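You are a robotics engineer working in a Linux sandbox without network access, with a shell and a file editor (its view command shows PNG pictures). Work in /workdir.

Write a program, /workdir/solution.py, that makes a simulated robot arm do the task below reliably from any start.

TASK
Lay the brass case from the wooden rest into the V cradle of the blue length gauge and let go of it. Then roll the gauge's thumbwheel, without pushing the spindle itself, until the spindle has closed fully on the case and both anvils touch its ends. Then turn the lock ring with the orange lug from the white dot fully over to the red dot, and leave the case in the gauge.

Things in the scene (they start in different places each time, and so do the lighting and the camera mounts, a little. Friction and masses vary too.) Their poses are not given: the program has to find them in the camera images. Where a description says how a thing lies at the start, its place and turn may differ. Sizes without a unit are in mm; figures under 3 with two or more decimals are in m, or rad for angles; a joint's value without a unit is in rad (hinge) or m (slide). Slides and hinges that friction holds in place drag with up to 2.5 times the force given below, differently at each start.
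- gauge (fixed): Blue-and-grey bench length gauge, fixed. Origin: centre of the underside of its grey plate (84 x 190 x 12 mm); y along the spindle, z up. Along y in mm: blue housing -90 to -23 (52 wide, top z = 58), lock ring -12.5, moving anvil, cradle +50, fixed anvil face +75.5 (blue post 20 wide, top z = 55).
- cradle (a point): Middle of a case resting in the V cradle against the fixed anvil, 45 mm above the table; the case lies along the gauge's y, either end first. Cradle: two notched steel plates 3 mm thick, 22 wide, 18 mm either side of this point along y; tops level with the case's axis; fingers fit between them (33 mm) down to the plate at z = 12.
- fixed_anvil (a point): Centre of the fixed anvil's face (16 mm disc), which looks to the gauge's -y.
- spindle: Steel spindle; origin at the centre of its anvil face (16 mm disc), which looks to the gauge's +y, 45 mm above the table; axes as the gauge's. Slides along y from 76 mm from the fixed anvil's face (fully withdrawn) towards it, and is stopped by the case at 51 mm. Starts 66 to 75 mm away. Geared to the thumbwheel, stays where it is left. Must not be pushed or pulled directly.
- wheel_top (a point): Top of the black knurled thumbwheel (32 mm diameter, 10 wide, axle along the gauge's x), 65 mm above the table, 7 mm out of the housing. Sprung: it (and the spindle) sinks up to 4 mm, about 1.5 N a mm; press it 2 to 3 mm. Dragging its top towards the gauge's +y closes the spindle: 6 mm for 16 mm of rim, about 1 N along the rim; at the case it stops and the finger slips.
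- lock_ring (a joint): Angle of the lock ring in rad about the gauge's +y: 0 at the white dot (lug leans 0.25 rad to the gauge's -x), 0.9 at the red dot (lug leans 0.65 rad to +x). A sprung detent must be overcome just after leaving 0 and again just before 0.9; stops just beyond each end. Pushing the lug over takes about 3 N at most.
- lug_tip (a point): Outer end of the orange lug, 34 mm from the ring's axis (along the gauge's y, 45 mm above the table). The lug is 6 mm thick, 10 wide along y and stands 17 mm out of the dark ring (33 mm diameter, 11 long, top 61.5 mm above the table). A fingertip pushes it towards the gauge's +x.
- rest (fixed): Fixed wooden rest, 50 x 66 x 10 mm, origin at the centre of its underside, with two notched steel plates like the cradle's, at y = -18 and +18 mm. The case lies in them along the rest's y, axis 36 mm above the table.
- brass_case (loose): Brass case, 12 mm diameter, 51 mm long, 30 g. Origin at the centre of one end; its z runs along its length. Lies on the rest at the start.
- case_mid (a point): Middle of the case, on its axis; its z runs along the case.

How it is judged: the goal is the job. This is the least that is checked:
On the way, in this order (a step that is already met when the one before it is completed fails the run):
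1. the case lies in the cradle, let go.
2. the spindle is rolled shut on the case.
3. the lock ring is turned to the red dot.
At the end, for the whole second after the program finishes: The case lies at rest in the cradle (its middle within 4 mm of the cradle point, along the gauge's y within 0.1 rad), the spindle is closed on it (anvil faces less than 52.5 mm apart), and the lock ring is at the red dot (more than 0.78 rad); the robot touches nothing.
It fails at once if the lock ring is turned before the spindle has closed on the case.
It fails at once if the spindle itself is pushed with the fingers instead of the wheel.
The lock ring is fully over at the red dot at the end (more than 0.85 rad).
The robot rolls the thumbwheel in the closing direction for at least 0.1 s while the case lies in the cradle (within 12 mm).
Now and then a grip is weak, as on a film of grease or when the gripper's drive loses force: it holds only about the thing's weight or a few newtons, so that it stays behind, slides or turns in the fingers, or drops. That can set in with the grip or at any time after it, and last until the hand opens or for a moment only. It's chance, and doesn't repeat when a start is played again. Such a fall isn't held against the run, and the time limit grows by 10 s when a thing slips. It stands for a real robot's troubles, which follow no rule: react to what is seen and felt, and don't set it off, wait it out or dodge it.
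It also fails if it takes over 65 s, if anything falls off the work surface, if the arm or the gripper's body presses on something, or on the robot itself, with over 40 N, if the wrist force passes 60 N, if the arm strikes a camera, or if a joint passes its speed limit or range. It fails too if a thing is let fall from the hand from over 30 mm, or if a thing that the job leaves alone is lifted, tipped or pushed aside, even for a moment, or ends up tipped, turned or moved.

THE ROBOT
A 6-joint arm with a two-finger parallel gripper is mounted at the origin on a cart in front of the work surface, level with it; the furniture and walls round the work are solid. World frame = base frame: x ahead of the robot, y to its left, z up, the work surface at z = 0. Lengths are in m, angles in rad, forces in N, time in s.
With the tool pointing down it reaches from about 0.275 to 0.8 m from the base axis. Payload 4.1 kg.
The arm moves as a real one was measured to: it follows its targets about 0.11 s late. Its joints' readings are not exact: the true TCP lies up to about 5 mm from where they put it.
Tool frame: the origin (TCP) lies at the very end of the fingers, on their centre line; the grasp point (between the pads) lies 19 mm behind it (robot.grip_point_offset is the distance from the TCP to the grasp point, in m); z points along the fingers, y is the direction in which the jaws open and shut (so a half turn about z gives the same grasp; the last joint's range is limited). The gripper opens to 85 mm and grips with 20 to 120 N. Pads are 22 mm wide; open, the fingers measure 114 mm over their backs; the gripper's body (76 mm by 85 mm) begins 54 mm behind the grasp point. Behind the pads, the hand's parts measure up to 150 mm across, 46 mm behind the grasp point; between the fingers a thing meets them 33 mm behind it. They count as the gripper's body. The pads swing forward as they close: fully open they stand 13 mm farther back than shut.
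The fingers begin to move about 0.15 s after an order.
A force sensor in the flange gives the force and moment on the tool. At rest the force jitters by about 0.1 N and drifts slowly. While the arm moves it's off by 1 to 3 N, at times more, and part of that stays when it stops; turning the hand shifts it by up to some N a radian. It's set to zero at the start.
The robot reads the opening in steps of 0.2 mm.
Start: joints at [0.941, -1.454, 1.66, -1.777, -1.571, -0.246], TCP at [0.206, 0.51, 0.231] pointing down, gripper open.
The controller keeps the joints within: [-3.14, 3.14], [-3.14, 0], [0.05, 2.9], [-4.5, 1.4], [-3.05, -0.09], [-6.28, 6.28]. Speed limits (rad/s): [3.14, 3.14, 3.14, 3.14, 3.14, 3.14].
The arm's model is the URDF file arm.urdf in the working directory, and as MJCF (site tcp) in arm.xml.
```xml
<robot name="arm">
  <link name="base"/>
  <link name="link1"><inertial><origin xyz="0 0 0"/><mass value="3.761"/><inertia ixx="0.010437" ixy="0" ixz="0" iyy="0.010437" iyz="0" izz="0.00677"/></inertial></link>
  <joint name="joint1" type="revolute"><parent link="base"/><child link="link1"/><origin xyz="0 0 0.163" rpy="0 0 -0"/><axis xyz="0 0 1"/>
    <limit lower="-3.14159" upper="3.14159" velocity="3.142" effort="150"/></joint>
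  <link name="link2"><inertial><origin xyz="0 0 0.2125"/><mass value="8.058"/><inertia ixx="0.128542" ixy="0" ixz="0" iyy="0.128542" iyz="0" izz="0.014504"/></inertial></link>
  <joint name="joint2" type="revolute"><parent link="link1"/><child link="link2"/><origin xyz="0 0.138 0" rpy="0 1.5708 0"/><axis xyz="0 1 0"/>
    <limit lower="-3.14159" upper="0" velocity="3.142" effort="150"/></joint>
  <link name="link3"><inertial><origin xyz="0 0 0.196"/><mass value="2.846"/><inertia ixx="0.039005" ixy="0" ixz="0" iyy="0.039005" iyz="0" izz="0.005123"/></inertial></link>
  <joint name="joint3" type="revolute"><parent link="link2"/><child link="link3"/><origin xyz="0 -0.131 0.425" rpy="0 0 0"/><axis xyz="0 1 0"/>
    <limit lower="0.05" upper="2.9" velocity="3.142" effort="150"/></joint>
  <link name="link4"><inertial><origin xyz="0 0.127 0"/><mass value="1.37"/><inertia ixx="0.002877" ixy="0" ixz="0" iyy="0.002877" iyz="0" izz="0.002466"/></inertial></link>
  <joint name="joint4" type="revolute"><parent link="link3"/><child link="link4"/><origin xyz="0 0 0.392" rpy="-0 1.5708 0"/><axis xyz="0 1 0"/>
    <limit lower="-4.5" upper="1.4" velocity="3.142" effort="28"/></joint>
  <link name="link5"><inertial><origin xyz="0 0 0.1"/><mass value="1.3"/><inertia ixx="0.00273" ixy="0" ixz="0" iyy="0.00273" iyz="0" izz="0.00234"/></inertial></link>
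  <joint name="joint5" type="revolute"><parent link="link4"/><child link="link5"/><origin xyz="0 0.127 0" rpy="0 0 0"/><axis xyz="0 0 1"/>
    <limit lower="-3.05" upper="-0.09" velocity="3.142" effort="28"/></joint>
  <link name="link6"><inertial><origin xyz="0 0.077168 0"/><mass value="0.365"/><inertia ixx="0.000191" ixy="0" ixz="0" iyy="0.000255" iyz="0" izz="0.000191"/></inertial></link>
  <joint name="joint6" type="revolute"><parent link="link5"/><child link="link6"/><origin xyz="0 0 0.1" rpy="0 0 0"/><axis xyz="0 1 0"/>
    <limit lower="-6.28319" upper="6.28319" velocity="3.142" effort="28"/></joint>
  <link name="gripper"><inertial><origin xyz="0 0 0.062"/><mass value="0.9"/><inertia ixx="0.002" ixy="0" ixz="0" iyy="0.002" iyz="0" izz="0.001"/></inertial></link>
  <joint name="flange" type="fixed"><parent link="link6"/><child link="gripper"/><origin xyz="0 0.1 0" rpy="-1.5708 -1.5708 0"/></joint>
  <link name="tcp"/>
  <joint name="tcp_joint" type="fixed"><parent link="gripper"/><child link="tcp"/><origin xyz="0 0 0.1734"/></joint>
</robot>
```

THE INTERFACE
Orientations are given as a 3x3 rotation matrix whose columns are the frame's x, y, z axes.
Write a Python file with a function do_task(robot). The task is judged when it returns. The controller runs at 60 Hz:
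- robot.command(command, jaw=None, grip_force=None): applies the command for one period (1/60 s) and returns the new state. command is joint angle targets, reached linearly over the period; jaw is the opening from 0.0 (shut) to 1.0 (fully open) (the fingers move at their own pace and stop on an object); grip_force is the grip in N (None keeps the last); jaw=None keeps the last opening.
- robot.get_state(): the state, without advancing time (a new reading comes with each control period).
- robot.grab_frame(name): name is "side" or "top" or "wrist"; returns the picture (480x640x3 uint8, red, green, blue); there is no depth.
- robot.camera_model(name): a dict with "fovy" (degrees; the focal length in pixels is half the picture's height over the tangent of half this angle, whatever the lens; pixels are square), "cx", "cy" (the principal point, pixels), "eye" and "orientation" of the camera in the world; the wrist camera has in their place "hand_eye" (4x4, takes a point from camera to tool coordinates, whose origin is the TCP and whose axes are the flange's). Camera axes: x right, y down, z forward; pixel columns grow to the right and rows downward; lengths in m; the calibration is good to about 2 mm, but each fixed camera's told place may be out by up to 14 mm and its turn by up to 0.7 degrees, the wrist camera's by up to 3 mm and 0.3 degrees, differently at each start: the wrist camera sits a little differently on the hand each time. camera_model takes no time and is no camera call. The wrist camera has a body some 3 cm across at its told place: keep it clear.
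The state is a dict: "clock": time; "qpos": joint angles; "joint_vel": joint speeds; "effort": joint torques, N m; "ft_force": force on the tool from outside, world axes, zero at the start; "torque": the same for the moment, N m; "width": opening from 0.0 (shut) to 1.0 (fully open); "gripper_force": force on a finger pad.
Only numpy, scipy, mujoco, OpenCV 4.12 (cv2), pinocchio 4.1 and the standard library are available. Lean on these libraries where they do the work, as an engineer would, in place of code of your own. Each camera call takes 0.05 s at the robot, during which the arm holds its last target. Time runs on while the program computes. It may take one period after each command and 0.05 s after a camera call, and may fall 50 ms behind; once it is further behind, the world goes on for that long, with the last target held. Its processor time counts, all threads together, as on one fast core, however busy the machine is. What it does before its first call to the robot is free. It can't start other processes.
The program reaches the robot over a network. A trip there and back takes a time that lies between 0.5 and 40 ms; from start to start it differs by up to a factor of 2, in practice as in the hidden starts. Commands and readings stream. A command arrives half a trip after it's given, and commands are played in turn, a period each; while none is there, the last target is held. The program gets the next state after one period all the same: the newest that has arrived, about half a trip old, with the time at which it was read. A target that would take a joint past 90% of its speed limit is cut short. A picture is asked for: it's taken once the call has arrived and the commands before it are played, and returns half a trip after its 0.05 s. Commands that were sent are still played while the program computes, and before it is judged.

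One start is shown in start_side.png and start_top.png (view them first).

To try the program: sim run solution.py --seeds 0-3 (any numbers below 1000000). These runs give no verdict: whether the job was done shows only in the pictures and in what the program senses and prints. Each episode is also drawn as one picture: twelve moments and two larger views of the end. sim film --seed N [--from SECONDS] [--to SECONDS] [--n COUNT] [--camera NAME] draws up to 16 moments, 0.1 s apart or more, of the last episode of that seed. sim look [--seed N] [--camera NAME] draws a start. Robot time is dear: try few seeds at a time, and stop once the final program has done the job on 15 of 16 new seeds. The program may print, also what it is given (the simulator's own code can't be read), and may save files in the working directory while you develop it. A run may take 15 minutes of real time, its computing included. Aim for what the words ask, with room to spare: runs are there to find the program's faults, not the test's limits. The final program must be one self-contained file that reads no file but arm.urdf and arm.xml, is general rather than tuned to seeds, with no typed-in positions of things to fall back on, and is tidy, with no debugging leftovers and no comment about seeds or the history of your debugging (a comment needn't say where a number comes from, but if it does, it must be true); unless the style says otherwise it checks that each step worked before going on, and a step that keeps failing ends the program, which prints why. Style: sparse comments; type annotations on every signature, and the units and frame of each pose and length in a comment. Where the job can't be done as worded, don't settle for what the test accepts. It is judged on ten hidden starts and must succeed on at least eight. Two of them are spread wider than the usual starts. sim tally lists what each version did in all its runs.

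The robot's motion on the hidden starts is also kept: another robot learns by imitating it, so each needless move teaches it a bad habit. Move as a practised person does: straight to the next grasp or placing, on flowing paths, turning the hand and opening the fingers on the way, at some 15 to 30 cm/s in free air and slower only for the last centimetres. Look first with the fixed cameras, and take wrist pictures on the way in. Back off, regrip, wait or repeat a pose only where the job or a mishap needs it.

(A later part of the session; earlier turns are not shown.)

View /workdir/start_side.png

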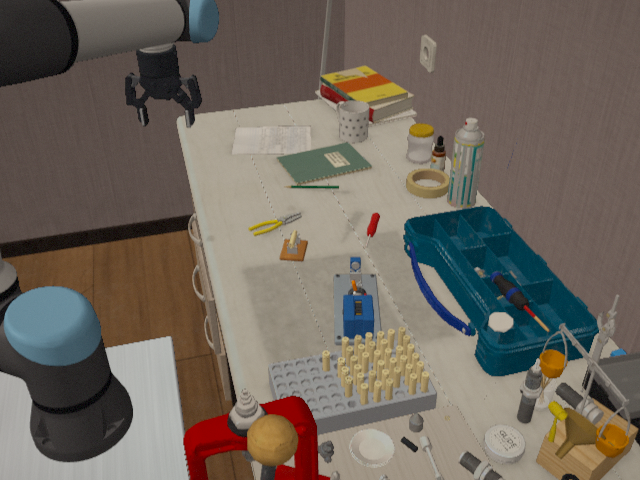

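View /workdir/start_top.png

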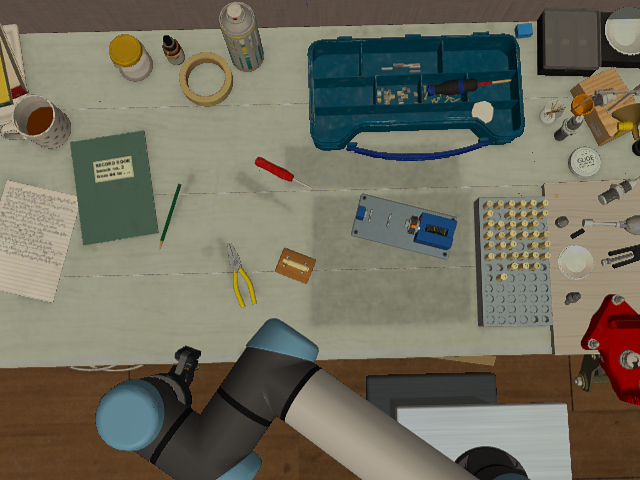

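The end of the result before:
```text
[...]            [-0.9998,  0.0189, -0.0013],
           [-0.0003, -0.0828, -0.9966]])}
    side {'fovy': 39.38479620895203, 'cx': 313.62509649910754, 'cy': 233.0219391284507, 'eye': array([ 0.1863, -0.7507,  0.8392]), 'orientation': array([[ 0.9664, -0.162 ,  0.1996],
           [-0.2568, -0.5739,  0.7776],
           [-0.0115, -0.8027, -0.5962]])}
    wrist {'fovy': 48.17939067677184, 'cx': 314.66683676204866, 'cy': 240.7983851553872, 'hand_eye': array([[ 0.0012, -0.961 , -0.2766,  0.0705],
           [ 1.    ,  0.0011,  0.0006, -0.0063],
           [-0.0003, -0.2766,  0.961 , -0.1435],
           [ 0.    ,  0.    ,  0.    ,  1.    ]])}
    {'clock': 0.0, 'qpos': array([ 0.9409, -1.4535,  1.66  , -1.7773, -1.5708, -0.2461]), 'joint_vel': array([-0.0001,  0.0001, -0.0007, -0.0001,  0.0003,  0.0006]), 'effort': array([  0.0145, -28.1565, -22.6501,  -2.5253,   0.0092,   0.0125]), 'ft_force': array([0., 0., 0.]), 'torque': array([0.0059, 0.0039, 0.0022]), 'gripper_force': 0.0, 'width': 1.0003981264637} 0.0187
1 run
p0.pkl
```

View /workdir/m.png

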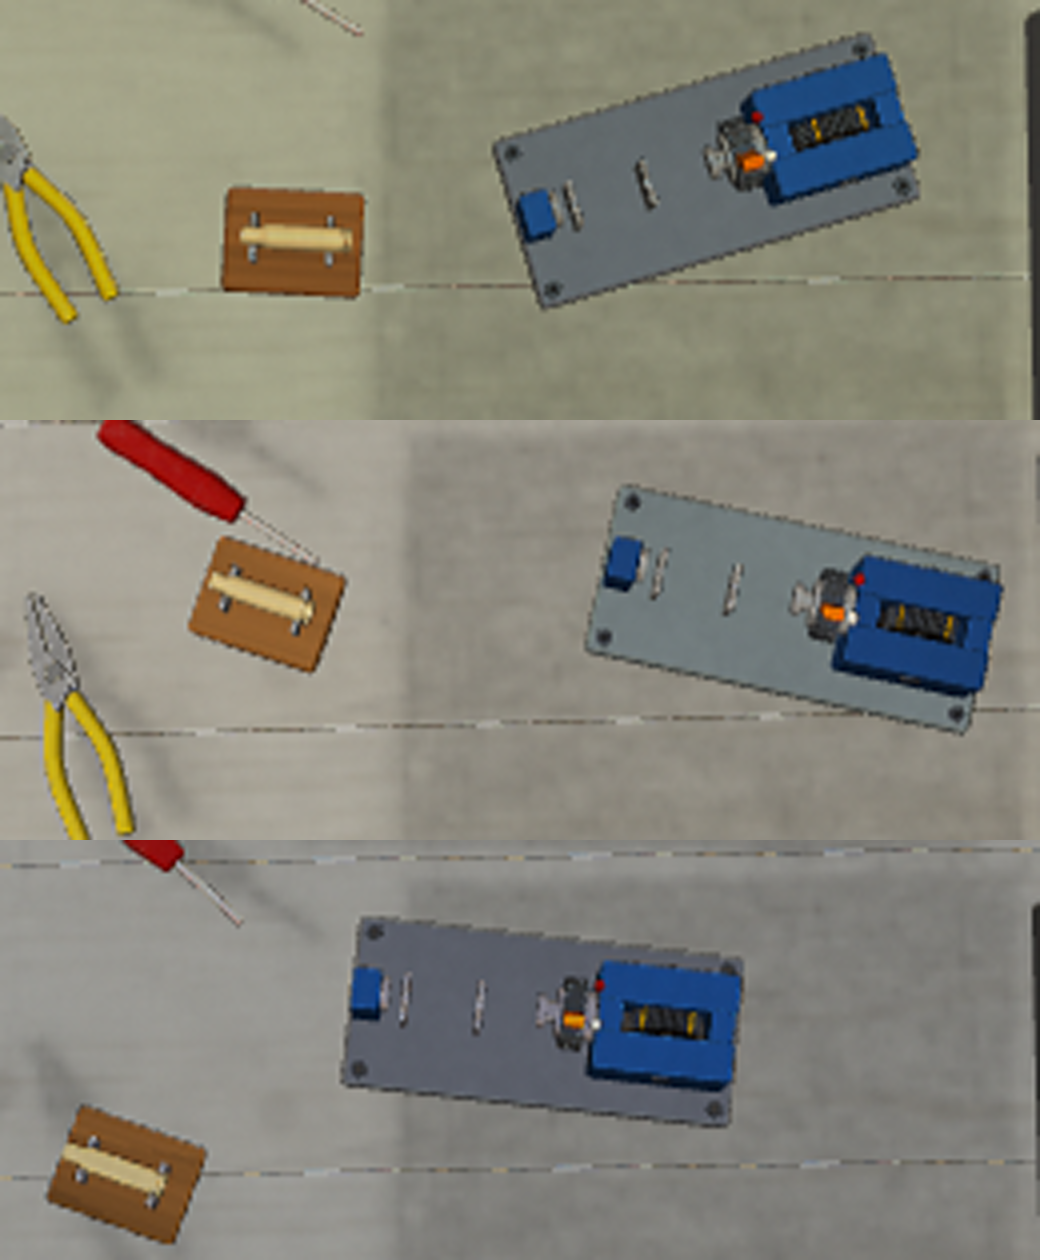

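```bash
cd /workdir; cat > p1.py <<'E'
import numpy as np, pickle, cv2, mujoco, time
from scipy.spatial.transform import Rotation as Rot
M=mujoco.MjModel.from_xml_path('arm.xml'); D=mujoco.MjData(M)
def fk(q):
    D.qpos[:]=q; mujoco.mj_kinematics(M,D); T=np.eye(4); T[:3,:3]=D.site_xmat[0].reshape(3,3); T[:3,3]=D.site_xpos[0]; return T
def down(yaw):
    c,s=np.cos(yaw),np.sin(yaw); return np.array([[-s,c,0],[c,s,0],[0,0,-1.]])
def ik(p,q):
    q=q.copy(); J=np.zeros((6,6))
    for _ in range(4):
        T=fk(q); mujoco.mj_comPos(M,D); mujoco.mj_jacSite(M,D,J[:3],J[3:],0)
        e=np.r_[p[:3]-T[:3,3],cv2.Rodrigues(down(p[3])@T[:3,:3].T)[0].ravel()]
        q+=np.linalg.solve(J,e)
    return q
def back(cm,uv,z):
    f=240/np.tan(np.radians(cm['fovy'])/2); uv=np.atleast_2d(uv)
    d=np.c_[(uv[:,0]-cm['cx'])/f,(uv[:,1]-cm['cy'])/f,np.ones(len(uv))]@cm['orientation'].T
    return cm['eye']+d*((z-cm['eye'][2])/d[:,2:3])
def blobs(mask,cm,z):
    out=[]
    for c in cv2.findContours(mask,cv2.RETR_EXTERNAL,cv2.CHAIN_APPROX_NONE)[0]:
        if len(c)<12: continue
        P=back(cm,c[:,0],z)[:,:2]*1000
        (x,y),(a,b),t=cv2.minAreaRect(P.astype(np.float32))
        if a<b: a,b,t=b,a,t+90
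        out.append((np.array([x,y])/1000,a,b,np.radians(t)))
    return out
def coarse(im,cm):
    h=cv2.cvtColor(im,cv2.COLOR_RGB2HSV)
    B=blobs(cv2.inRange(h,(102,150,60),(118,255,255)),cm,.055)
    g=[(abs(np.linalg.norm(a[0]-b[0])-.142),a[0],b[0]) for a in B for b in B if 55<a[1]<85 and 42<a[2]<70 and 12<b[1]<32]
    _,a,b=min(g,key=lambda x:x[0]); d=(b-a)/np.linalg.norm(b-a)
    G=np.r_[a+d*.0565,0,np.arctan2(-d[0],d[1])]
    W=blobs(cv2.inRange(h,(6,120,60),(20,255,255)),cm,.01)
    w=min(W,key=lambda w:abs(w[1]-65)+abs(w[2]-49)+1000*(np.linalg.norm(w[0]-G[:2])>.35))
    return G,np.r_[w[0],0,(w[3])%np.pi-np.pi/2]
def do_task(robot):
    cams={n:robot.camera_model(n) for n in ['top','side','wrist']}
    top=robot.grab_frame('top'); side=robot.grab_frame('side'); G,R=coarse(top,cams['top']); print(G,R)
    s=robot.get_state(); S={'q':s['qpos'].copy()}; T=fk(S['q']); S['p']=np.r_[T[:3,3],np.arctan2(T[1,1],T[0,1])]; print(S['p'])
    log=[];pics=[]
    def snap(tag):
        a=robot.get_state(); im=robot.grab_frame('wrist'); b=robot.get_state(); log.append((b,S['p'].copy())); pics.append((tag,im,a,b))
    def go(p,T,jaw,tag=None,mid=False):
        a=S['p'].copy(); n=int(T*60)
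        for i in range(1,n+1):
            u=i/n; u=u**3*(10-15*u+6*u*u); S['p']=a+(p-a)*u; S['q']=ik(S['p'],S['q']); log.append((robot.command(S['q'],jaw),S['p'].copy()))
            if mid and i==int(n*.6): snap('mid')
        if tag:
            for i in range(18): log.append((robot.command(S['q']),S['p'].copy()))
            snap(tag)
    def at(F,x,y,z,dy=0):
        c,s=np.cos(F[3]),np.sin(F[3]); return np.array([F[0]+c*x-s*y,F[1]+s*x+c*y,z,F[3]+dy])
    snap('start')
    go(at(R,0,0,.13),1.6,.5,'r13',True)
    go(at(R,0,0,.075),.6,.5,'r7')
    go(at(G,0,.047,.12),1.2,.14,'c12')
    go(at(G,0,.047,.09),.5,.14,'c9')
    go(at(G,0,.02,.17),.8,1,'g17')
    go(at(G,0,-.02,.12),.7,1,'g12',True)
    go(at(G,.06,-.02,.13,.5),.9,1,'ga',True)
    go(at(G,-.07,-.02,.13,-.6),1.2,1,'gb',True)
    go(at(G,0,0,.11,-1.4),1.0,1,'gc')
    go(at(G,0,-.056,.095),1.4,0,'w')
    pickle.dump(dict(cams=cams,top=top,side=side,G=G,R=R,log=log,pics=pics),open(f'd/p1_{cams["wrist"]["cx"]:.2f}.pkl','wb'))
    print(cams['wrist'])
E
sim run p1.py --seeds 1-3; ls d
python -c "
import pickle,cv2,numpy as np
d=pickle.load(open('d/p1_314.67.pkl','rb'))
I=[p[1][...,::-1] for p in d['pics'] if p[0] not in('mid','start')]+[d['pics'][1][1][...,::-1]]*2
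cv2.imwrite('m.png',np.vstack([np.hstack(I[i:i+3]) for i in (0,3,6,9)]))
for p in d['pics']: print(p[0],p[2]['clock'],p[3]['clock'],p[3]['width'])"
```

View /workdir/m.png

```text
seed 1: ran (15.7 s, 0.05 s of it while the program computed)
  peaks (forces smoothed over 0.04 s; joint_speed as a share of its limit): {'wrist_N': 2.79, 'joint_speed': 0.63}
  printed:
    [0.45265796 0.17193445 0.         0.27232744] [ 0.42188385  0.36923532  0.         -0.07179003]
    [ 0.20594984  0.50997415  0.23130594 -0.38382465]
    {'fovy': 48.17939067677184, 'cx': 314.66683676204866, 'cy': 240.7983851553872, 'hand_eye': array([[ 1.19239196e-03, -9.60997501e-01, -2.76554480e-01,
             7.04669919e-02],
           [ 9.99999237e-01,  1.05627839e-03,  6.41140056e-04,
            -6.28135029e-03],
           [-3.24015471e-04, -2.76555034e-01,  9.60998027e-01,
            -1.43495530e-01],
           [ 0.00000000e+00,  0.00000000e+00,  0.00000000e+00,
             1.00000000e+00]])}
seed 2: ran (15.62 s)
  peaks (forces smoothed over 0.04 s; joint_speed as a share of its limit): {'wrist_N': 3.25, 'joint_speed': 0.63}
  printed:
    [ 0.47247071  0.12516387  0.         -0.24961113] [ 0.48225452  0.3802681   0.         -0.36682767]
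    [ 0.20592585  0.50997941  0.23130654 -0.38380065]
    {'fovy': 48.17939067677184, 'cx': 314.66683676204866, 'cy': 240.7983851553872, 'hand_eye': array([[ 1.19239196e-03, -9.60997501e-01, -2.76554480e-01,
             7.04675422e-02],
           [ 9.99999237e-01,  1.05627839e-03,  6.41140056e-04,
            -6.27972795e-03],
           [-3.24015471e-04, -2.76555034e-01,  9.60998027e-01,
            -1.43495617e-01],
           [ 0.00000000e+00,  0.00000000e+00,  0.00000000e+00,
             1.00000000e+00]])}
seed 3: ran (15.47 s)
  peaks (forces smoothed over 0.04 s; joint_speed as a share of its limit): {'wrist_N': 2.61, 'joint_speed': 0.64}
  printed:
    [0.43790202 0.16018039 0.         0.05283928] [ 0.41868762  0.4025155   0.         -0.27233326]
    [ 0.20591771  0.50998441  0.23131414 -0.38374065]
    {'fovy': 48.17939067677184, 'cx': 314.66683676204866, 'cy': 240.7983851553872, 'hand_eye': array([[ 1.19239196e-03, -9.60997501e-01, -2.76554480e-01,
             7.04666259e-02],
           [ 9.99999237e-01,  1.05627839e-03,  6.41140056e-04,
            -6.28294197e-03],
           [-3.24015471e-04, -2.76555034e-01,  9.60998027e-01,
            -1.43495356e-01],
           [ 0.00000000e+00,  0.00000000e+00,  0.00000000e+00,
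             1.00000000e+00]])}
seed 1 drawn, picture: /workdir/pics/film_4_1.png
seed 2 drawn, picture: /workdir/pics/film_4_2.png
seed 3 drawn, picture: /workdir/pics/film_4_3.png
3 run
p0.pkl
p1_314.67.pkl
start 0.15 0.2333 1.0003981264637
mid 1.1833 1.2667 0.49918032786885247
r13 2.2167 2.3 0.49918032786885247
r7 3.2 3.2833 0.49918032786885247
c12 4.7833 4.8667 0.1405854800936768
c9 5.6667 5.75 0.1405854800936768
g17 6.85 6.9333 1.0003981264637
mid 7.35 7.4333 1.0003981264637
g12 8.0167 8.1 1.0003981264637
mid 8.6333 8.7167 1.0003981264637
ga 9.3833 9.4667 1.0003981264637
mid 10.1833 10.2667 1.0003981264637
gb 11.05 11.1333 1.0003981264637
gc 12.4333 12.5167 1.0003981264637
w 14.2167 14.3 0.0
```

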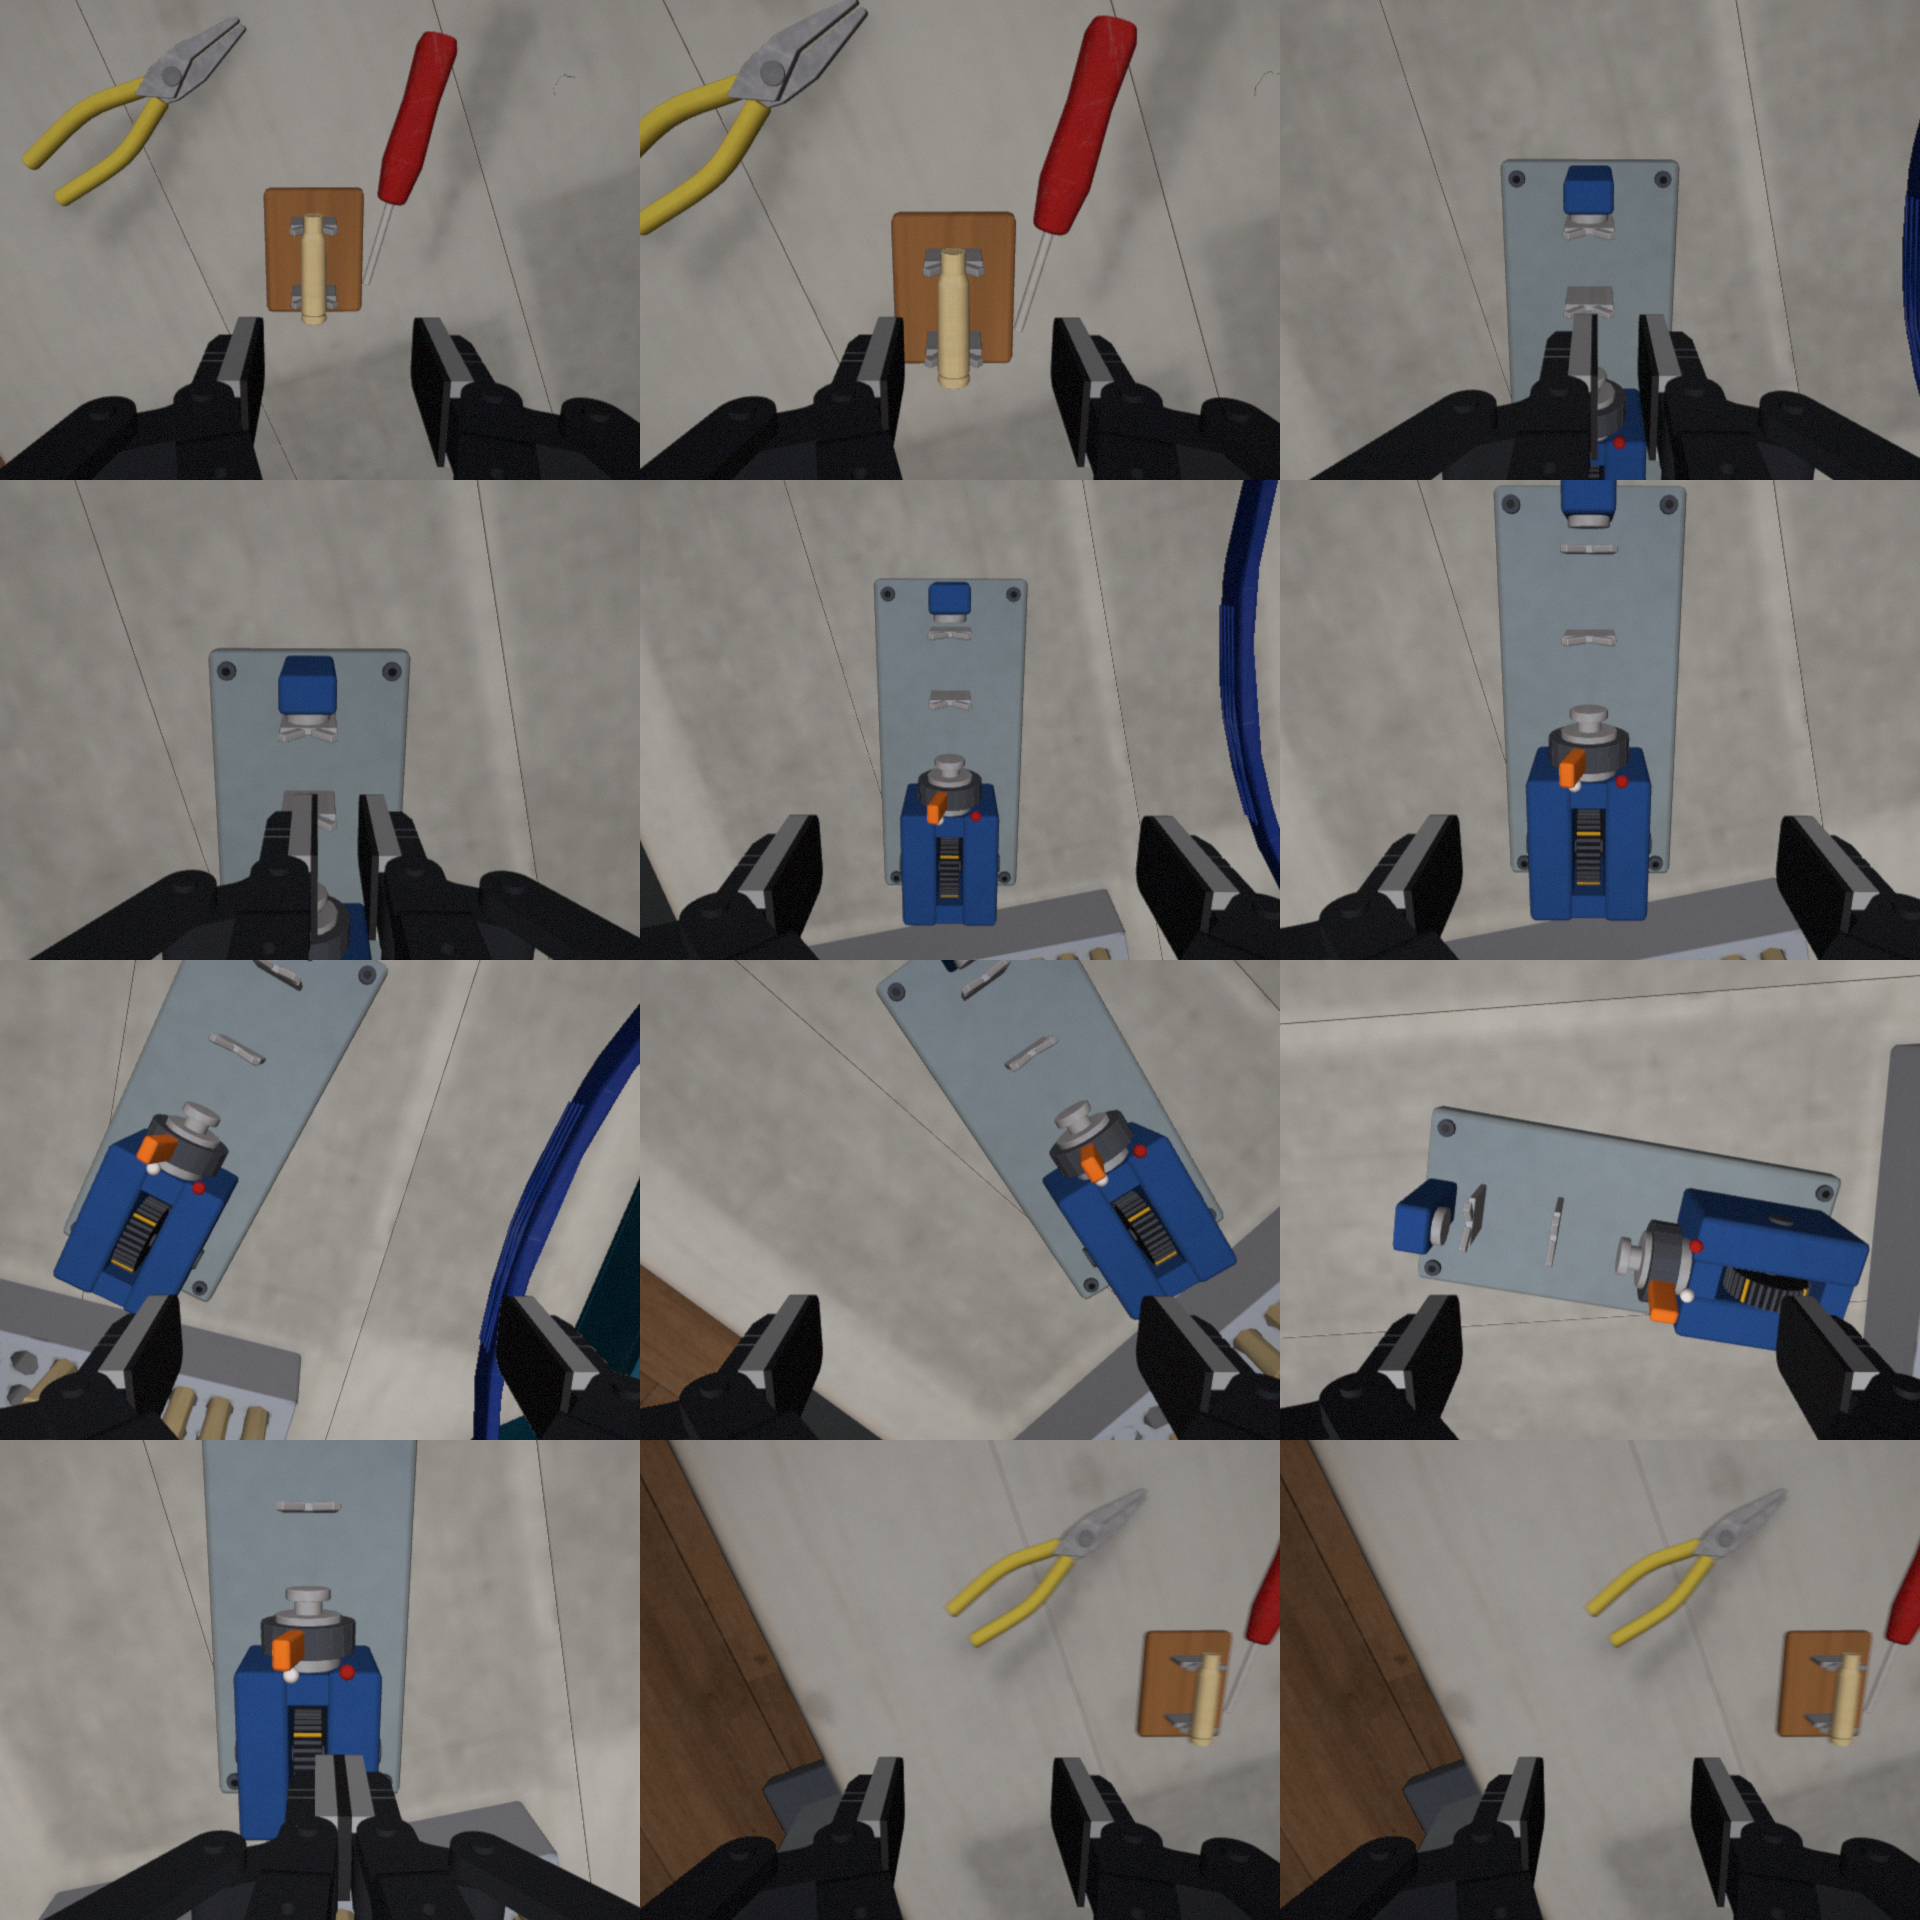

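```bash
cd /workdir; mv d/p1_314.67.pkl d/p1_a.pkl; sed -i 's/{cams\["wrist"\]\["cx"\]:.2f}/{G[1]*1e4:.0f}/; /print(cams/d' p1.py; sim run p1.py --seeds 4-6 | grep seed; ls d
python -c "
import pickle,cv2,numpy as np,glob
np.set_printoptions(precision=2,suppress=True,linewidth=150)
rows=[]
for f in sorted(glob.glob('d/p1_*')):
  d=pickle.load(open(f,'rb'));P={p[0]:p[1][...,::-1] for p in d['pics']}
  z=lambda i:cv2.resize(i,None,fx=2.5,fy=2.5,interpolation=cv2.INTER_CUBIC)
  rows.append(np.hstack([z(P['r7'][200:420,210:470]),z(P['c9'][130:350,170:450]),z(P['w'][170:390,210:430])]))
cv2.imwrite('m.png',np.vstack(rows))
for s,p in d['log'][:330:5]: print(s['clock'],p[:3]*1000,s['ft_force'],s['torque'],s['gripper_force'],round(s['width'],3))"
```

View /workdir/m.png

```text
seed 4: ran (15.8 s)
seed 5: ran (15.47 s)
seed 6: ran (15.8 s)
seed 4 drawn, picture: /workdir/pics/film_7_4.png
seed 5 drawn, picture: /workdir/pics/film_7_5.png
seed 6 drawn, picture: /workdir/pics/film_7_6.png
p0.pkl
p1_1174.pkl
p1_1660.pkl
p1_2399.pkl
p1_a.pkl
0.2333 [205.93 509.98 231.31] [-0.13  0.02 -0.22] [-0. -0. -0.] 0.0 1.0
0.3167 [206.29 509.81 231.17] [ 0.13 -0.15 -0.08] [ 0.    0.   -0.01] 0.0 1.0
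0.4 [208.58 508.73 230.33] [-0.02 -0.02  0.14] [ 0.02  0.02 -0.  ] 0.0 1.0
0.4833 [214.15 506.12 228.29] [-0.3   0.39  0.01] [0.02 0.06 0.01] 0.0 0.909
0.5667 [223.75 501.61 224.77] [-0.7   0.52  0.38] [ 0.04  0.08 -0.01] 0.0 0.776
0.65 [237.65 495.09 219.68] [-1.34  0.94  0.39] [ 0.04  0.1  -0.  ] 0.0 0.634
0.7333 [255.67 486.63 213.07] [-0.93 -0.31  0.16] [ 0.04  0.1  -0.  ] 0.0 0.505
0.8167 [277.28 476.48 205.15] [-0.53  0.51  1.85] [0.05 0.09 0.  ] 0.0 0.499
0.9 [301.71 465.02 196.19] [-0.25 -0.46  0.76] [ 0.04  0.07 -0.  ] 0.0 0.499
0.9833 [327.94 452.7  186.57] [-1.32  0.48  1.87] [ 0.02  0.06 -0.  ] 0.0 0.499
1.0667 [354.87 440.06 176.7 ] [-0.39 -0.82  1.09] [ 0.01  0.03 -0.01] 0.0 0.499
1.15 [381.34 427.64 167.  ] [-0.58 -0.91  1.73] [ 0.  0. -0.] 0.0 0.499
1.3 [401.41 418.22 159.64] [ 3.31 -2.85 -1.73] [-0.21 -0.46 -0.  ] 0.0 0.499
1.3833 [424.26 407.49 151.26] [-1.89  0.42 -0.29] [0.12 0.26 0.  ] 0.0 0.499
1.4667 [443.8  398.32 144.1 ] [ 0.14  0.41 -0.89] [ 0.02  0.05 -0.  ] 0.0 0.499
1.55 [459.38 391.   138.39] [ 0.7   0.26 -0.8 ] [-0.02 -0.06 -0.  ] 0.0 0.499
1.6333 [470.7  385.69 134.24] [ 0.78 -0.8  -0.73] [-0.04 -0.1  -0.01] 0.0 0.499
1.7167 [477.82 382.35 131.63] [ 0.74 -0.65 -1.23] [-0.05 -0.11  0.  ] 0.0 0.499
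1.8 [481.3  380.72 130.35] [ 0.28 -0.4  -0.26] [-0.05 -0.1  -0.01] 0.0 0.499
1.8833 [482.23 380.28 130.01] [ 0.72 -0.45  0.15] [-0.04 -0.09  0.  ] 0.0 0.499
1.9667 [482.25 380.27 130.  ] [ 0.46  0.23 -0.02] [-0.02 -0.05  0.  ] 0.0 0.499
2.05 [482.25 380.27 130.  ] [ 0.34 -0.12  0.09] [-0.01 -0.02 -0.  ] 0.0 0.499
2.1333 [482.25 380.27 130.  ] [-0.08  0.07  0.06] [ 0.   -0.01  0.01] 0.0 0.499
2.2167 [482.25 380.27 130.  ] [-0.14 -0.02  0.14] [ 0. -0.  0.] 0.0 0.499
2.3667 [482.25 380.27 129.37] [-0.19  0.03  0.1 ] [-0.  0. -0.] 0.0 0.499
2.45 [482.25 380.27 124.31] [-0.04 -0.04  0.38] [-0.   -0.01 -0.  ] 0.0 0.499
2.5333 [482.25 380.27 113.59] [-0.16  0.16  0.89] [-0.    0.01 -0.  ] 0.0 0.499
2.6167 [482.25 380.27  99.64] [0.02 0.13 1.25] [-0.   -0.01  0.  ] 0.0 0.499
2.7 [482.25 380.27  86.54] [-0.38 -0.59  0.84] [-0.   -0.01 -0.  ] 0.0 0.499
2.7833 [482.25 380.27  77.96] [ 0.02  0.41 -1.49] [-0. -0.  0.] 0.0 0.499
2.8667 [482.25 380.27  75.09] [-0.68  0.03 -0.64] [-0.01 -0.    0.01] 0.0 0.499
2.95 [482.25 380.27  75.  ] [-0.22 -0.64 -0.53] [-0.01  0.   -0.  ] 0.0 0.499
3.0333 [482.25 380.27  75.  ] [ 0.02 -0.42 -0.09] [ 0.   -0.   -0.01] 0.0 0.499
3.1167 [482.25 380.27  75.  ] [ 0.19 -0.34  0.23] [ 0.   -0.01 -0.01] 0.0 0.499
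3.2 [482.25 380.27  75.  ] [ 0.1  -0.29  0.22] [ 0. -0. -0.] 0.0 0.499
3.35 [482.26 379.94  75.07] [ 0.23 -0.54  0.28] [ 0.   -0.01 -0.  ] 0.0 0.499
3.4333 [482.28 376.9   75.72] [ 0.2  -0.07  0.02] [ 0.03 -0.01 -0.01] 0.0 0.499
3.5167 [482.35 369.01  77.42] [0.82 0.88 0.14] [ 0.08 -0.   -0.01] 0.0 0.43
3.6 [482.47 355.39  80.34] [-0.01  0.89  0.32] [ 0.12 -0.01  0.  ] 0.0 0.285
3.6833 [482.64 336.29  84.44] [-0.48 -0.31  0.42] [0.13 0.   0.01] 0.0 0.149
3.7667 [482.84 312.74  89.5 ] [-1.01  1.99 -0.25] [0.12 0.   0.  ] 0.0 0.141
3.85 [483.07 286.38  95.16] [-0.53  0.97  1.57] [ 0.09 -0.    0.  ] 0.0 0.141
3.9333 [483.31 259.19 101.  ] [1.01 1.18 0.34] [ 0.05 -0.    0.  ] 0.0 0.141
4.0167 [483.54 233.25 106.57] [ 0.39  0.66 -1.31] [-0.    0.01 -0.  ] 0.0 0.141
4.1 [483.73 210.47 111.46] [ 0.34 -0.83 -0.25] [-0.05  0.    0.01] 0.0 0.141
4.1833 [483.89 192.4  115.34] [-2.02  0.19  0.74] [-0.09 -0.01  0.  ] 0.0 0.141
4.2667 [484.   179.94 118.02] [ 1.26 -0.33 -0.04] [-0.12  0.01  0.  ] 0.0 0.141
4.35 [484.06 173.12 119.48] [-0.3  -0.54 -0.28] [-0.14 -0.01  0.01] 0.0 0.141
4.4333 [484.08 170.85 119.97] [-0.08 -0.61  0.09] [-0.14 -0.01  0.01] 0.0 0.141
4.5167 [484.08 170.71 120.  ] [-0.42 -0.24  0.68] [-0.1  -0.01  0.01] 0.0 0.141
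4.6 [484.08 170.71 120.  ] [0.26 0.18 0.34] [-0.04 -0.01  0.01] 0.0 0.141
4.6833 [484.08 170.71 120.  ] [0.18 0.11 0.14] [-0.01 -0.01  0.01] 0.0 0.141
4.7667 [484.08 170.71 120.  ] [0.16 0.66 0.21] [-0.01 -0.    0.01] 0.0 0.141
4.9167 [484.08 170.71 119.74] [0.44 0.39 0.18] [-0.01 -0.    0.01] 0.0 0.141
5.0 [484.08 170.71 116.34] [0.27 0.63 0.08] [-0.01 -0.    0.01] 0.0 0.141
5.0833 [484.08 170.71 108.71] [0.49 0.18 0.21] [ 0. -0.  0.] 0.0 0.141
5.1667 [484.08 170.71  99.52] [-0.08 -0.32  0.34] [-0.   -0.01  0.  ] 0.0 0.141
5.25 [484.08 170.71  92.6 ] [0.49 0.48 0.37] [-0.   -0.01 -0.  ] 0.0 0.141
5.3333 [484.08 170.71  90.08] [ 0.11  0.19 -0.87] [-0.   -0.01  0.  ] 0.0 0.141
5.4167 [484.08 170.71  90.  ] [-0.66  0.69 -0.26] [-0.01 -0.02  0.  ] 0.0 0.141
5.5 [484.08 170.71  90.  ] [-0.4  -0.   -0.17] [-0. -0.  0.] 0.0 0.141
5.5833 [484.08 170.71  90.  ] [-0.37  0.41  0.67] [-0.   -0.01  0.  ] 0.0 0.141
5.6667 [484.08 170.71  90.  ] [-0.02 -0.15  0.18] [-0.01 -0.01 -0.  ] 0.0 0.141
5.8167 [484.05 170.57  90.41] [0.07 0.2  0.25] [-0. -0.  0.] 0.0 0.141
5.9 [483.76 169.43  93.9 ] [-0.11  0.38  0.07] [ 0.   -0.01  0.  ] 0.0 0.141
5.9833 [483.07 166.72 102.18] [ 0.06  0.46 -0.55] [ 0.02 -0.01 -0.  ] 0.0 0.21
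```

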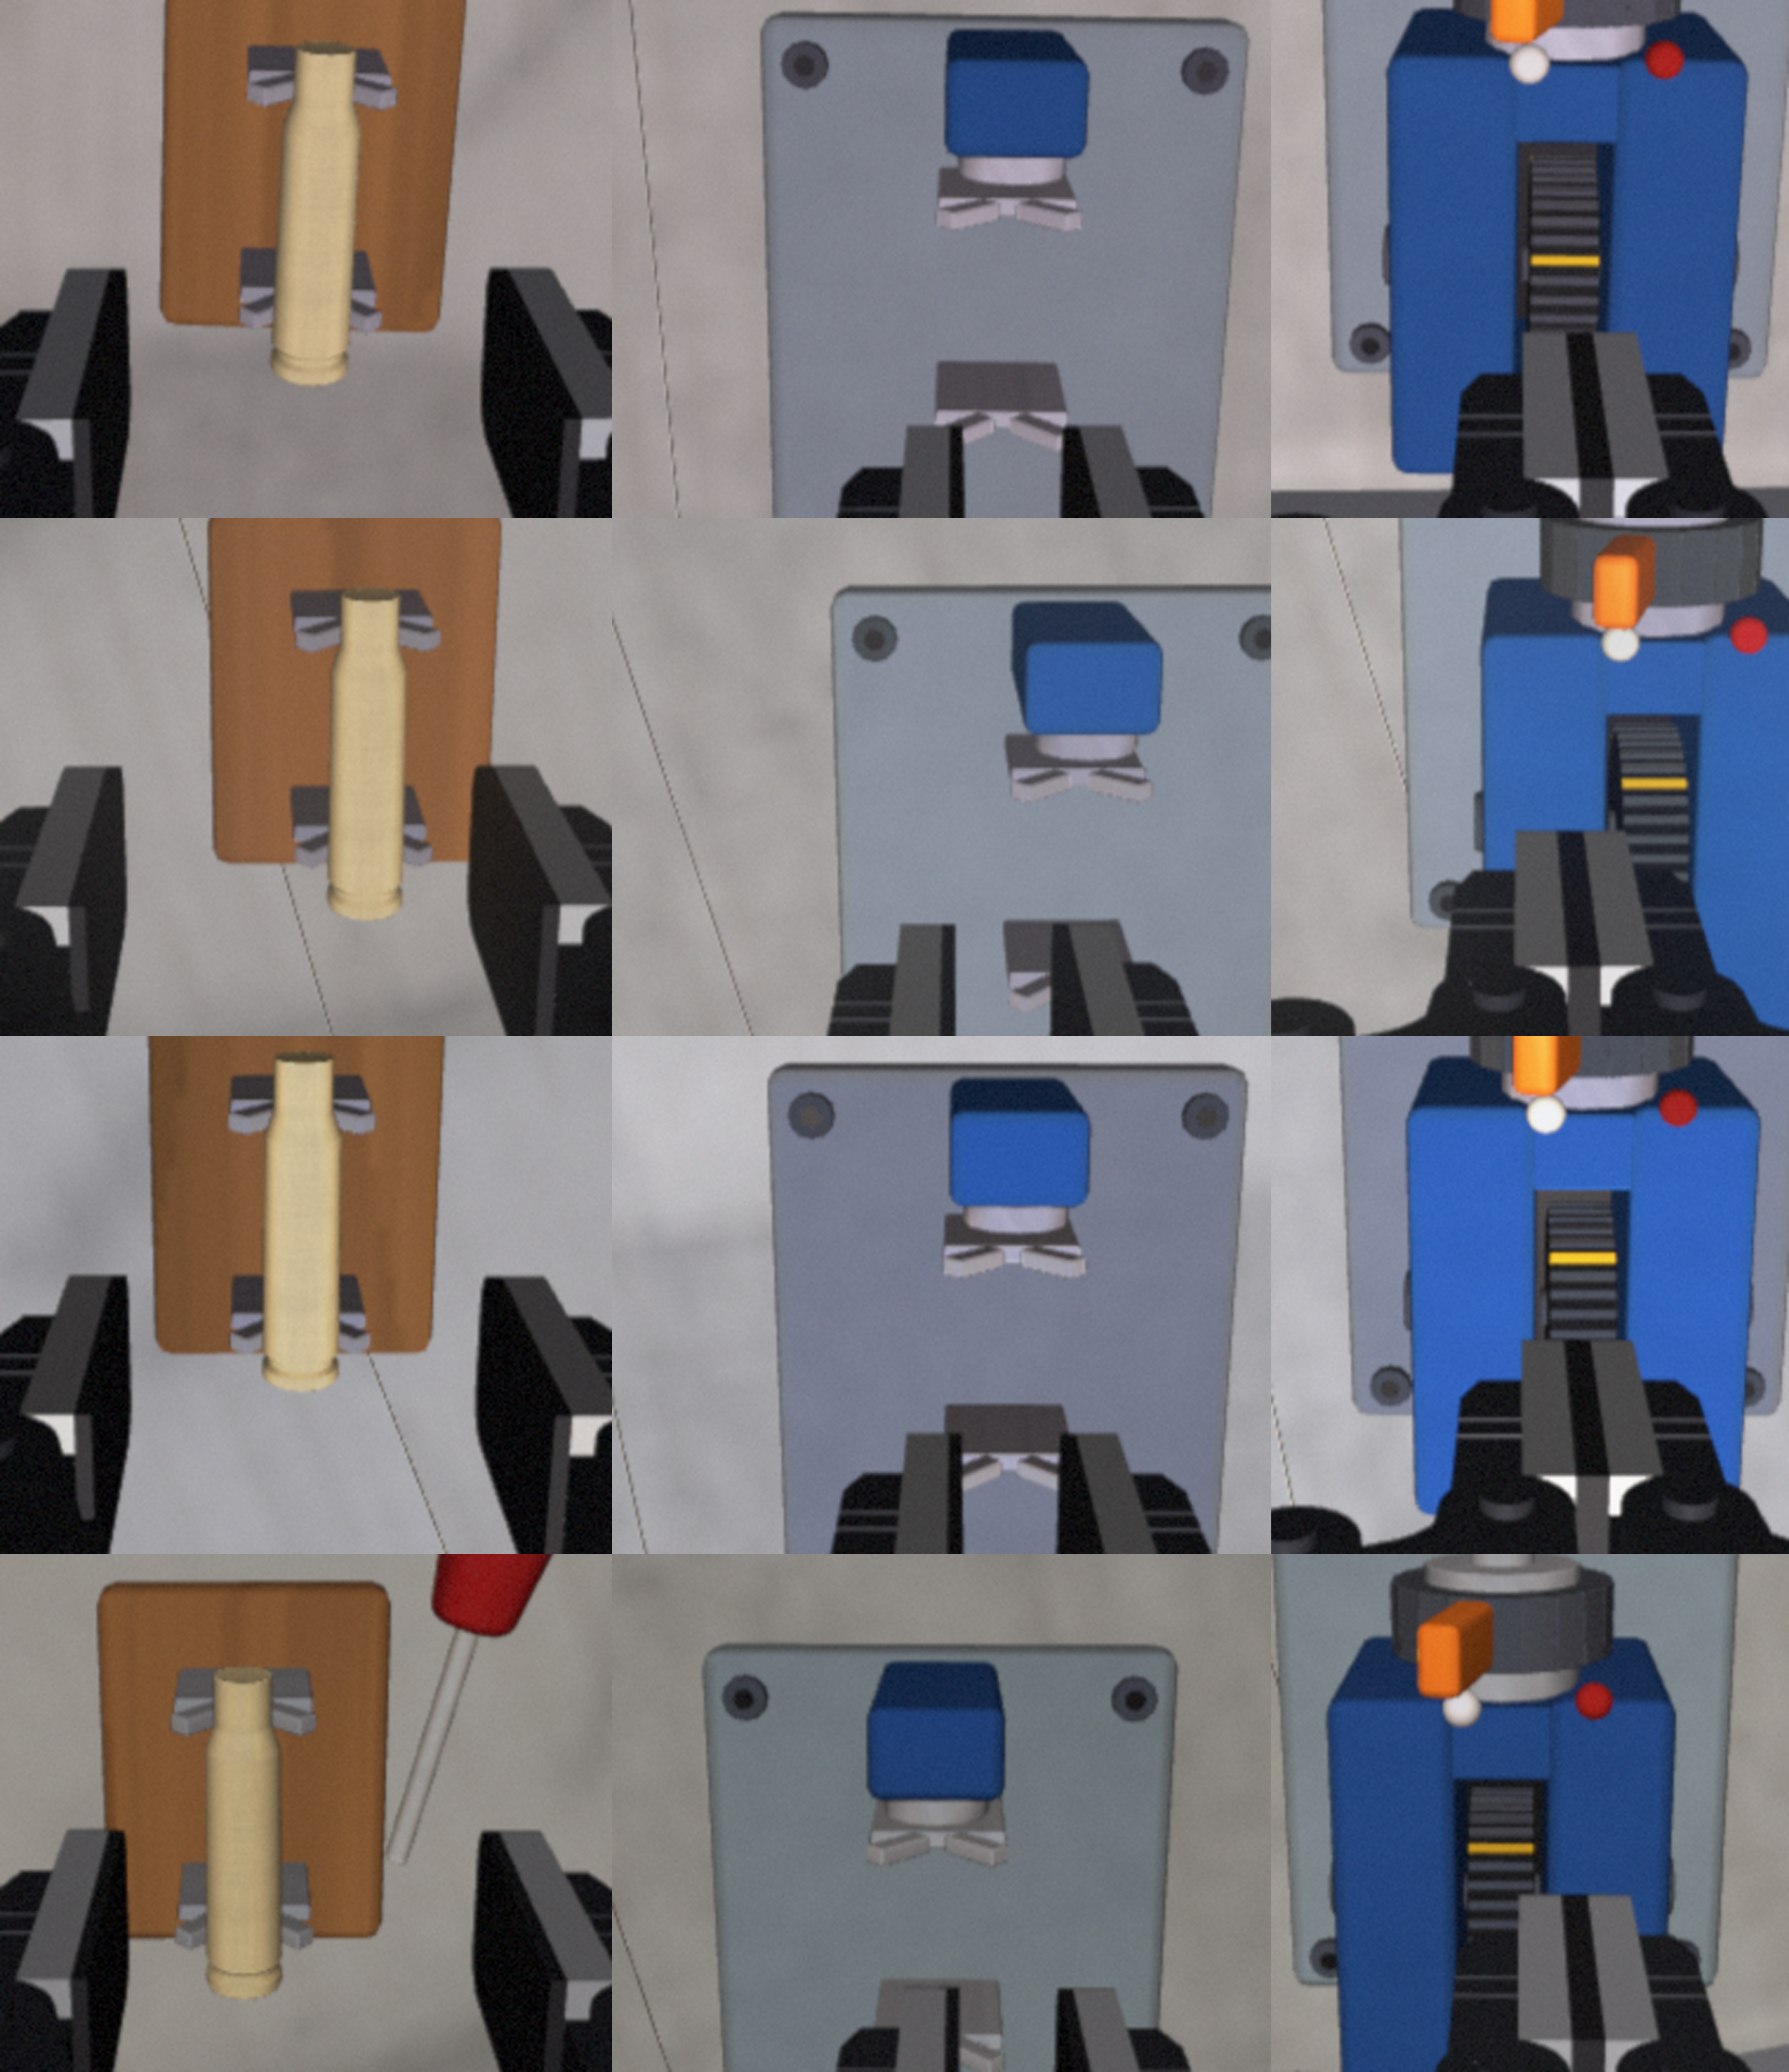

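```bash
cd /workdir; cat > ba.py <<'E'
from p1 import *
import glob
from scipy.optimize import least_squares
np.set_printoptions(precision=2,suppress=True,linewidth=150)
DS=[pickle.load(open(f,'rb')) for f in sorted(glob.glob('d/p1_*'))]
cm=DS[0]['cams']['wrist']; F=240/np.tan(np.radians(cm['fovy'])/2); C=np.array([cm['cx'],cm['cy']])
def T6(v):
    T=np.eye(4);T[:3,3]=v[:3];T[:3,:3]=cv2.Rodrigues(np.array(v[3:6],float))[0];return T
def proj(Tc,P,k=0,f=F,c=C):
    X=(P-Tc[:3,3])@Tc[:3,:3]; x=X[:,:2]/X[:,2:]; return c+f*x*(1+k*(x**2).sum(1,keepdims=True))
def W(G,P): T=T6([*G[:3],0,0,G[3]]); return P@T[:3,:3].T+T[:3,3]
L=np.array([[-34,87,13],[34,87,13],[-34,-87,13],[34,-87,13],[14,-23,60],[-6,-23,62]])/1000
def dark(im,uv,r,w):
    g=im.astype(np.float32).mean(2); n=int(r+3); y,x=np.mgrid[-n:n+1,-n:n+1]; t=np.clip(np.hypot(x,y)-r+.5,0,1).astype(np.float32)+.5*np.clip(np.hypot(x,y)-r*.45+.5,0,1).astype(np.float32)
    s=np.pad(cv2.matchTemplate(g,t,cv2.TM_CCOEFF_NORMED),n); Y,X=np.mgrid[:480,:640]; m=s*(np.hypot(X-uv[0],Y-uv[1])<w)
    v,u=np.unravel_index(m.argmax(),m.shape)
    if m[v,u]<.88: return None
    p=lambda a,b,c:(a-c)/(2*(a-2*b+c))
    return np.array([u+p(*s[v,u-1:u+2]),v+p(*s[v-1:v+2,u])])
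def red(im,uv,w):
    h=cv2.cvtColor(im,cv2.COLOR_RGB2HSV); f=im.astype(int); m=((f[...,0]>1.7*f[...,1])&(f[...,0]>f[...,2])&((h[...,0]<5)|(h[...,0]>140))&(f[...,0]>50)).astype(np.uint8)
    n,_,st,c=cv2.connectedComponentsWithStats(m)
    c=[c[i] for i in range(1,n) if st[i,4]>40 and np.linalg.norm(c[i]-uv)<w]
    return c[0] if c else None
obs=[];mids=[]
for si,d in enumerate(DS):
    G=d['G'].copy(); P={p[0]:p for p in d['pics']}; _,im,a,b=P['g17']; Tc=fk(b['qpos'])@cm['hand_eye']
    r=red(im,proj(Tc,W(G,L))[4],80)
    G[:2]=least_squares(lambda x:proj(Tc,W([*x,0,G[3]],L))[4]-r,G[:2]).x
    u=proj(Tc,W(G,L)); o=np.array([dark(im,u[0],7,30),dark(im,u[1],7,30),r])
    G=least_squares(lambda x:(proj(Tc,W(x,L))[[0,1,4]]-o).ravel(),G).x; print((G-d['G'])*1000); d['G1']=G
    for tag,im,a,b in d['pics'][2:]:
        Tc=fk(b['qpos'] if tag!='mid' else a['qpos'])@cm['hand_eye']; Pw=W(G,L); u=proj(Tc,Pw); w=40 if tag=='mid' else 10
        for j in range(5):
            z=((Pw[j]-Tc[:3,3])@Tc[:3,2]); o=dark(im,u[j],F*.004/z,w) if j<4 else red(im,u[j],w*2)
            if o is not None: (mids if tag=='mid' else obs).append((si,tag,j,o,b['qpos'],a,b))
def unpack(x):
    sx,sy,sz=x[:3]; LL=np.array([[-sx,sy,sz],[sx,sy,sz],[-sx,-sy,sz],[sx,-sy,sz],x[3:6]])/1000
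    return LL,x[6],F*(1+x[7]/1000),C+x[8:10],x[10:].reshape(-1,16)/1000
def pr(x,si,j,q):
    LL,k,f,c,S=unpack(x); s=S[si]; return proj(fk(q+s[10:])@cm['hand_eye']@T6(s[4:10]),W(DS[si]['G1']+s[:4],LL[j:j+1]),k,f,c)[0]
def res(x):
    S=unpack(x)[4]
    return np.r_[np.concatenate([(pr(x,o[0],o[2],o[4])-o[3])/.3 for o in obs]),(S[:,4:7]/.0015).ravel(),(S[:,7:10]/.003).ravel(),(S[:,10:]/.003).ravel(),[(S[i,2]+DS[i]['G1'][2])/.0001 for i in range(len(DS))],x[7]/5,x[8:10]/2,(x[2]-13)/.5]
r=least_squares(res,np.r_[34,87,13,14,-23,60,0,0,0,0,np.zeros(16*len(DS))],loss='soft_l1'); x=r.x
print(len(obs),x[:10],'k',x[6]);print(x[10:].reshape(-1,16)); print('rms',r.fun[:2*len(obs)].std()*.3)
for si,tag,j,o,q,a,b in mids:
    lg=DS[si]['log']; t=np.array([s['clock'] for s,_ in lg]); Q=np.array([s['qpos'] for s,_ in lg])
    ts=np.arange(-.15,.03,.004); e=[np.linalg.norm(pr(x,si,j,np.array([np.interp(b['clock']+dt,t,c) for c in Q.T]))-o) for dt in ts]
    print(si,j,round(b['clock']-a['clock'],3),round(ts[np.argmin(e)],3),round(min(e),2))
E
python ba.py
```

```text
[  0.82   2.77   2.4  -16.95]
[ 11.47 -10.27  -2.01   0.37]
[ 2.79  0.02 -0.67 -4.7 ]
[-11.49  -8.34  -0.41  -5.47]
82 [ 34.01  86.99  13.19  13.56 -23.07  57.65   0.     0.93  -0.22   0.02] k 0.0007239405722654874
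[[ 0.66 -0.6  -2.39  0.84 -0.98 -0.42  3.29  2.53  0.38  1.1  -0.    3.18 -0.77 -2.83 -1.76  0.68]
 [ 1.06 -1.25  2.01 -0.5  -0.22  1.26 -0.41  2.04  0.63  2.38  0.    1.89 -0.64 -1.89 -1.71  1.79]
 [ 0.33 -2.95  0.67  5.13 -0.83  2.56  0.53  1.22 -0.44 -0.82  0.    4.13 -1.51 -1.64 -2.39 -0.91]
 [ 1.09  1.66  0.42  5.07 -0.41 -1.95  0.42  1.25 -1.64 -1.19  0.    2.98 -1.48 -1.32 -1.18 -0.78]]
rms 0.1954779723658951
0 0 0.092 -0.05 0.3
0 1 0.092 -0.05 0.54
0 4 0.092 -0.05 0.14
0 4 0.1 -0.058 0.27
0 2 0.092 -0.05 0.24
0 4 0.092 -0.05 0.3
1 0 0.092 -0.05 0.24
1 1 0.092 -0.05 0.3
1 2 0.092 -0.05 0.06
1 4 0.092 -0.054 0.23
1 1 0.1 -0.058 0.09
1 2 0.1 -0.058 0.47
1 4 0.1 -0.058 0.43
1 0 0.092 -0.054 0.19
1 2 0.092 -0.05 0.38
1 4 0.092 -0.05 0.33
2 0 0.075 -0.05 0.23
2 1 0.075 -0.05 0.43
2 2 0.075 -0.046 0.2
2 4 0.075 -0.05 0.1
2 4 0.075 -0.05 0.16
2 2 0.075 -0.05 0.24
2 4 0.075 -0.05 0.37
3 0 0.083 -0.054 0.11
3 1 0.083 -0.054 0.13
3 4 0.083 -0.054 0.28
3 1 0.083 -0.054 0.08
3 3 0.083 -0.054 0.19
3 4 0.083 -0.054 0.5
3 0 0.083 -0.054 0.12
3 1 0.083 -0.054 0.31
3 4 0.083 -0.054 0.46
```

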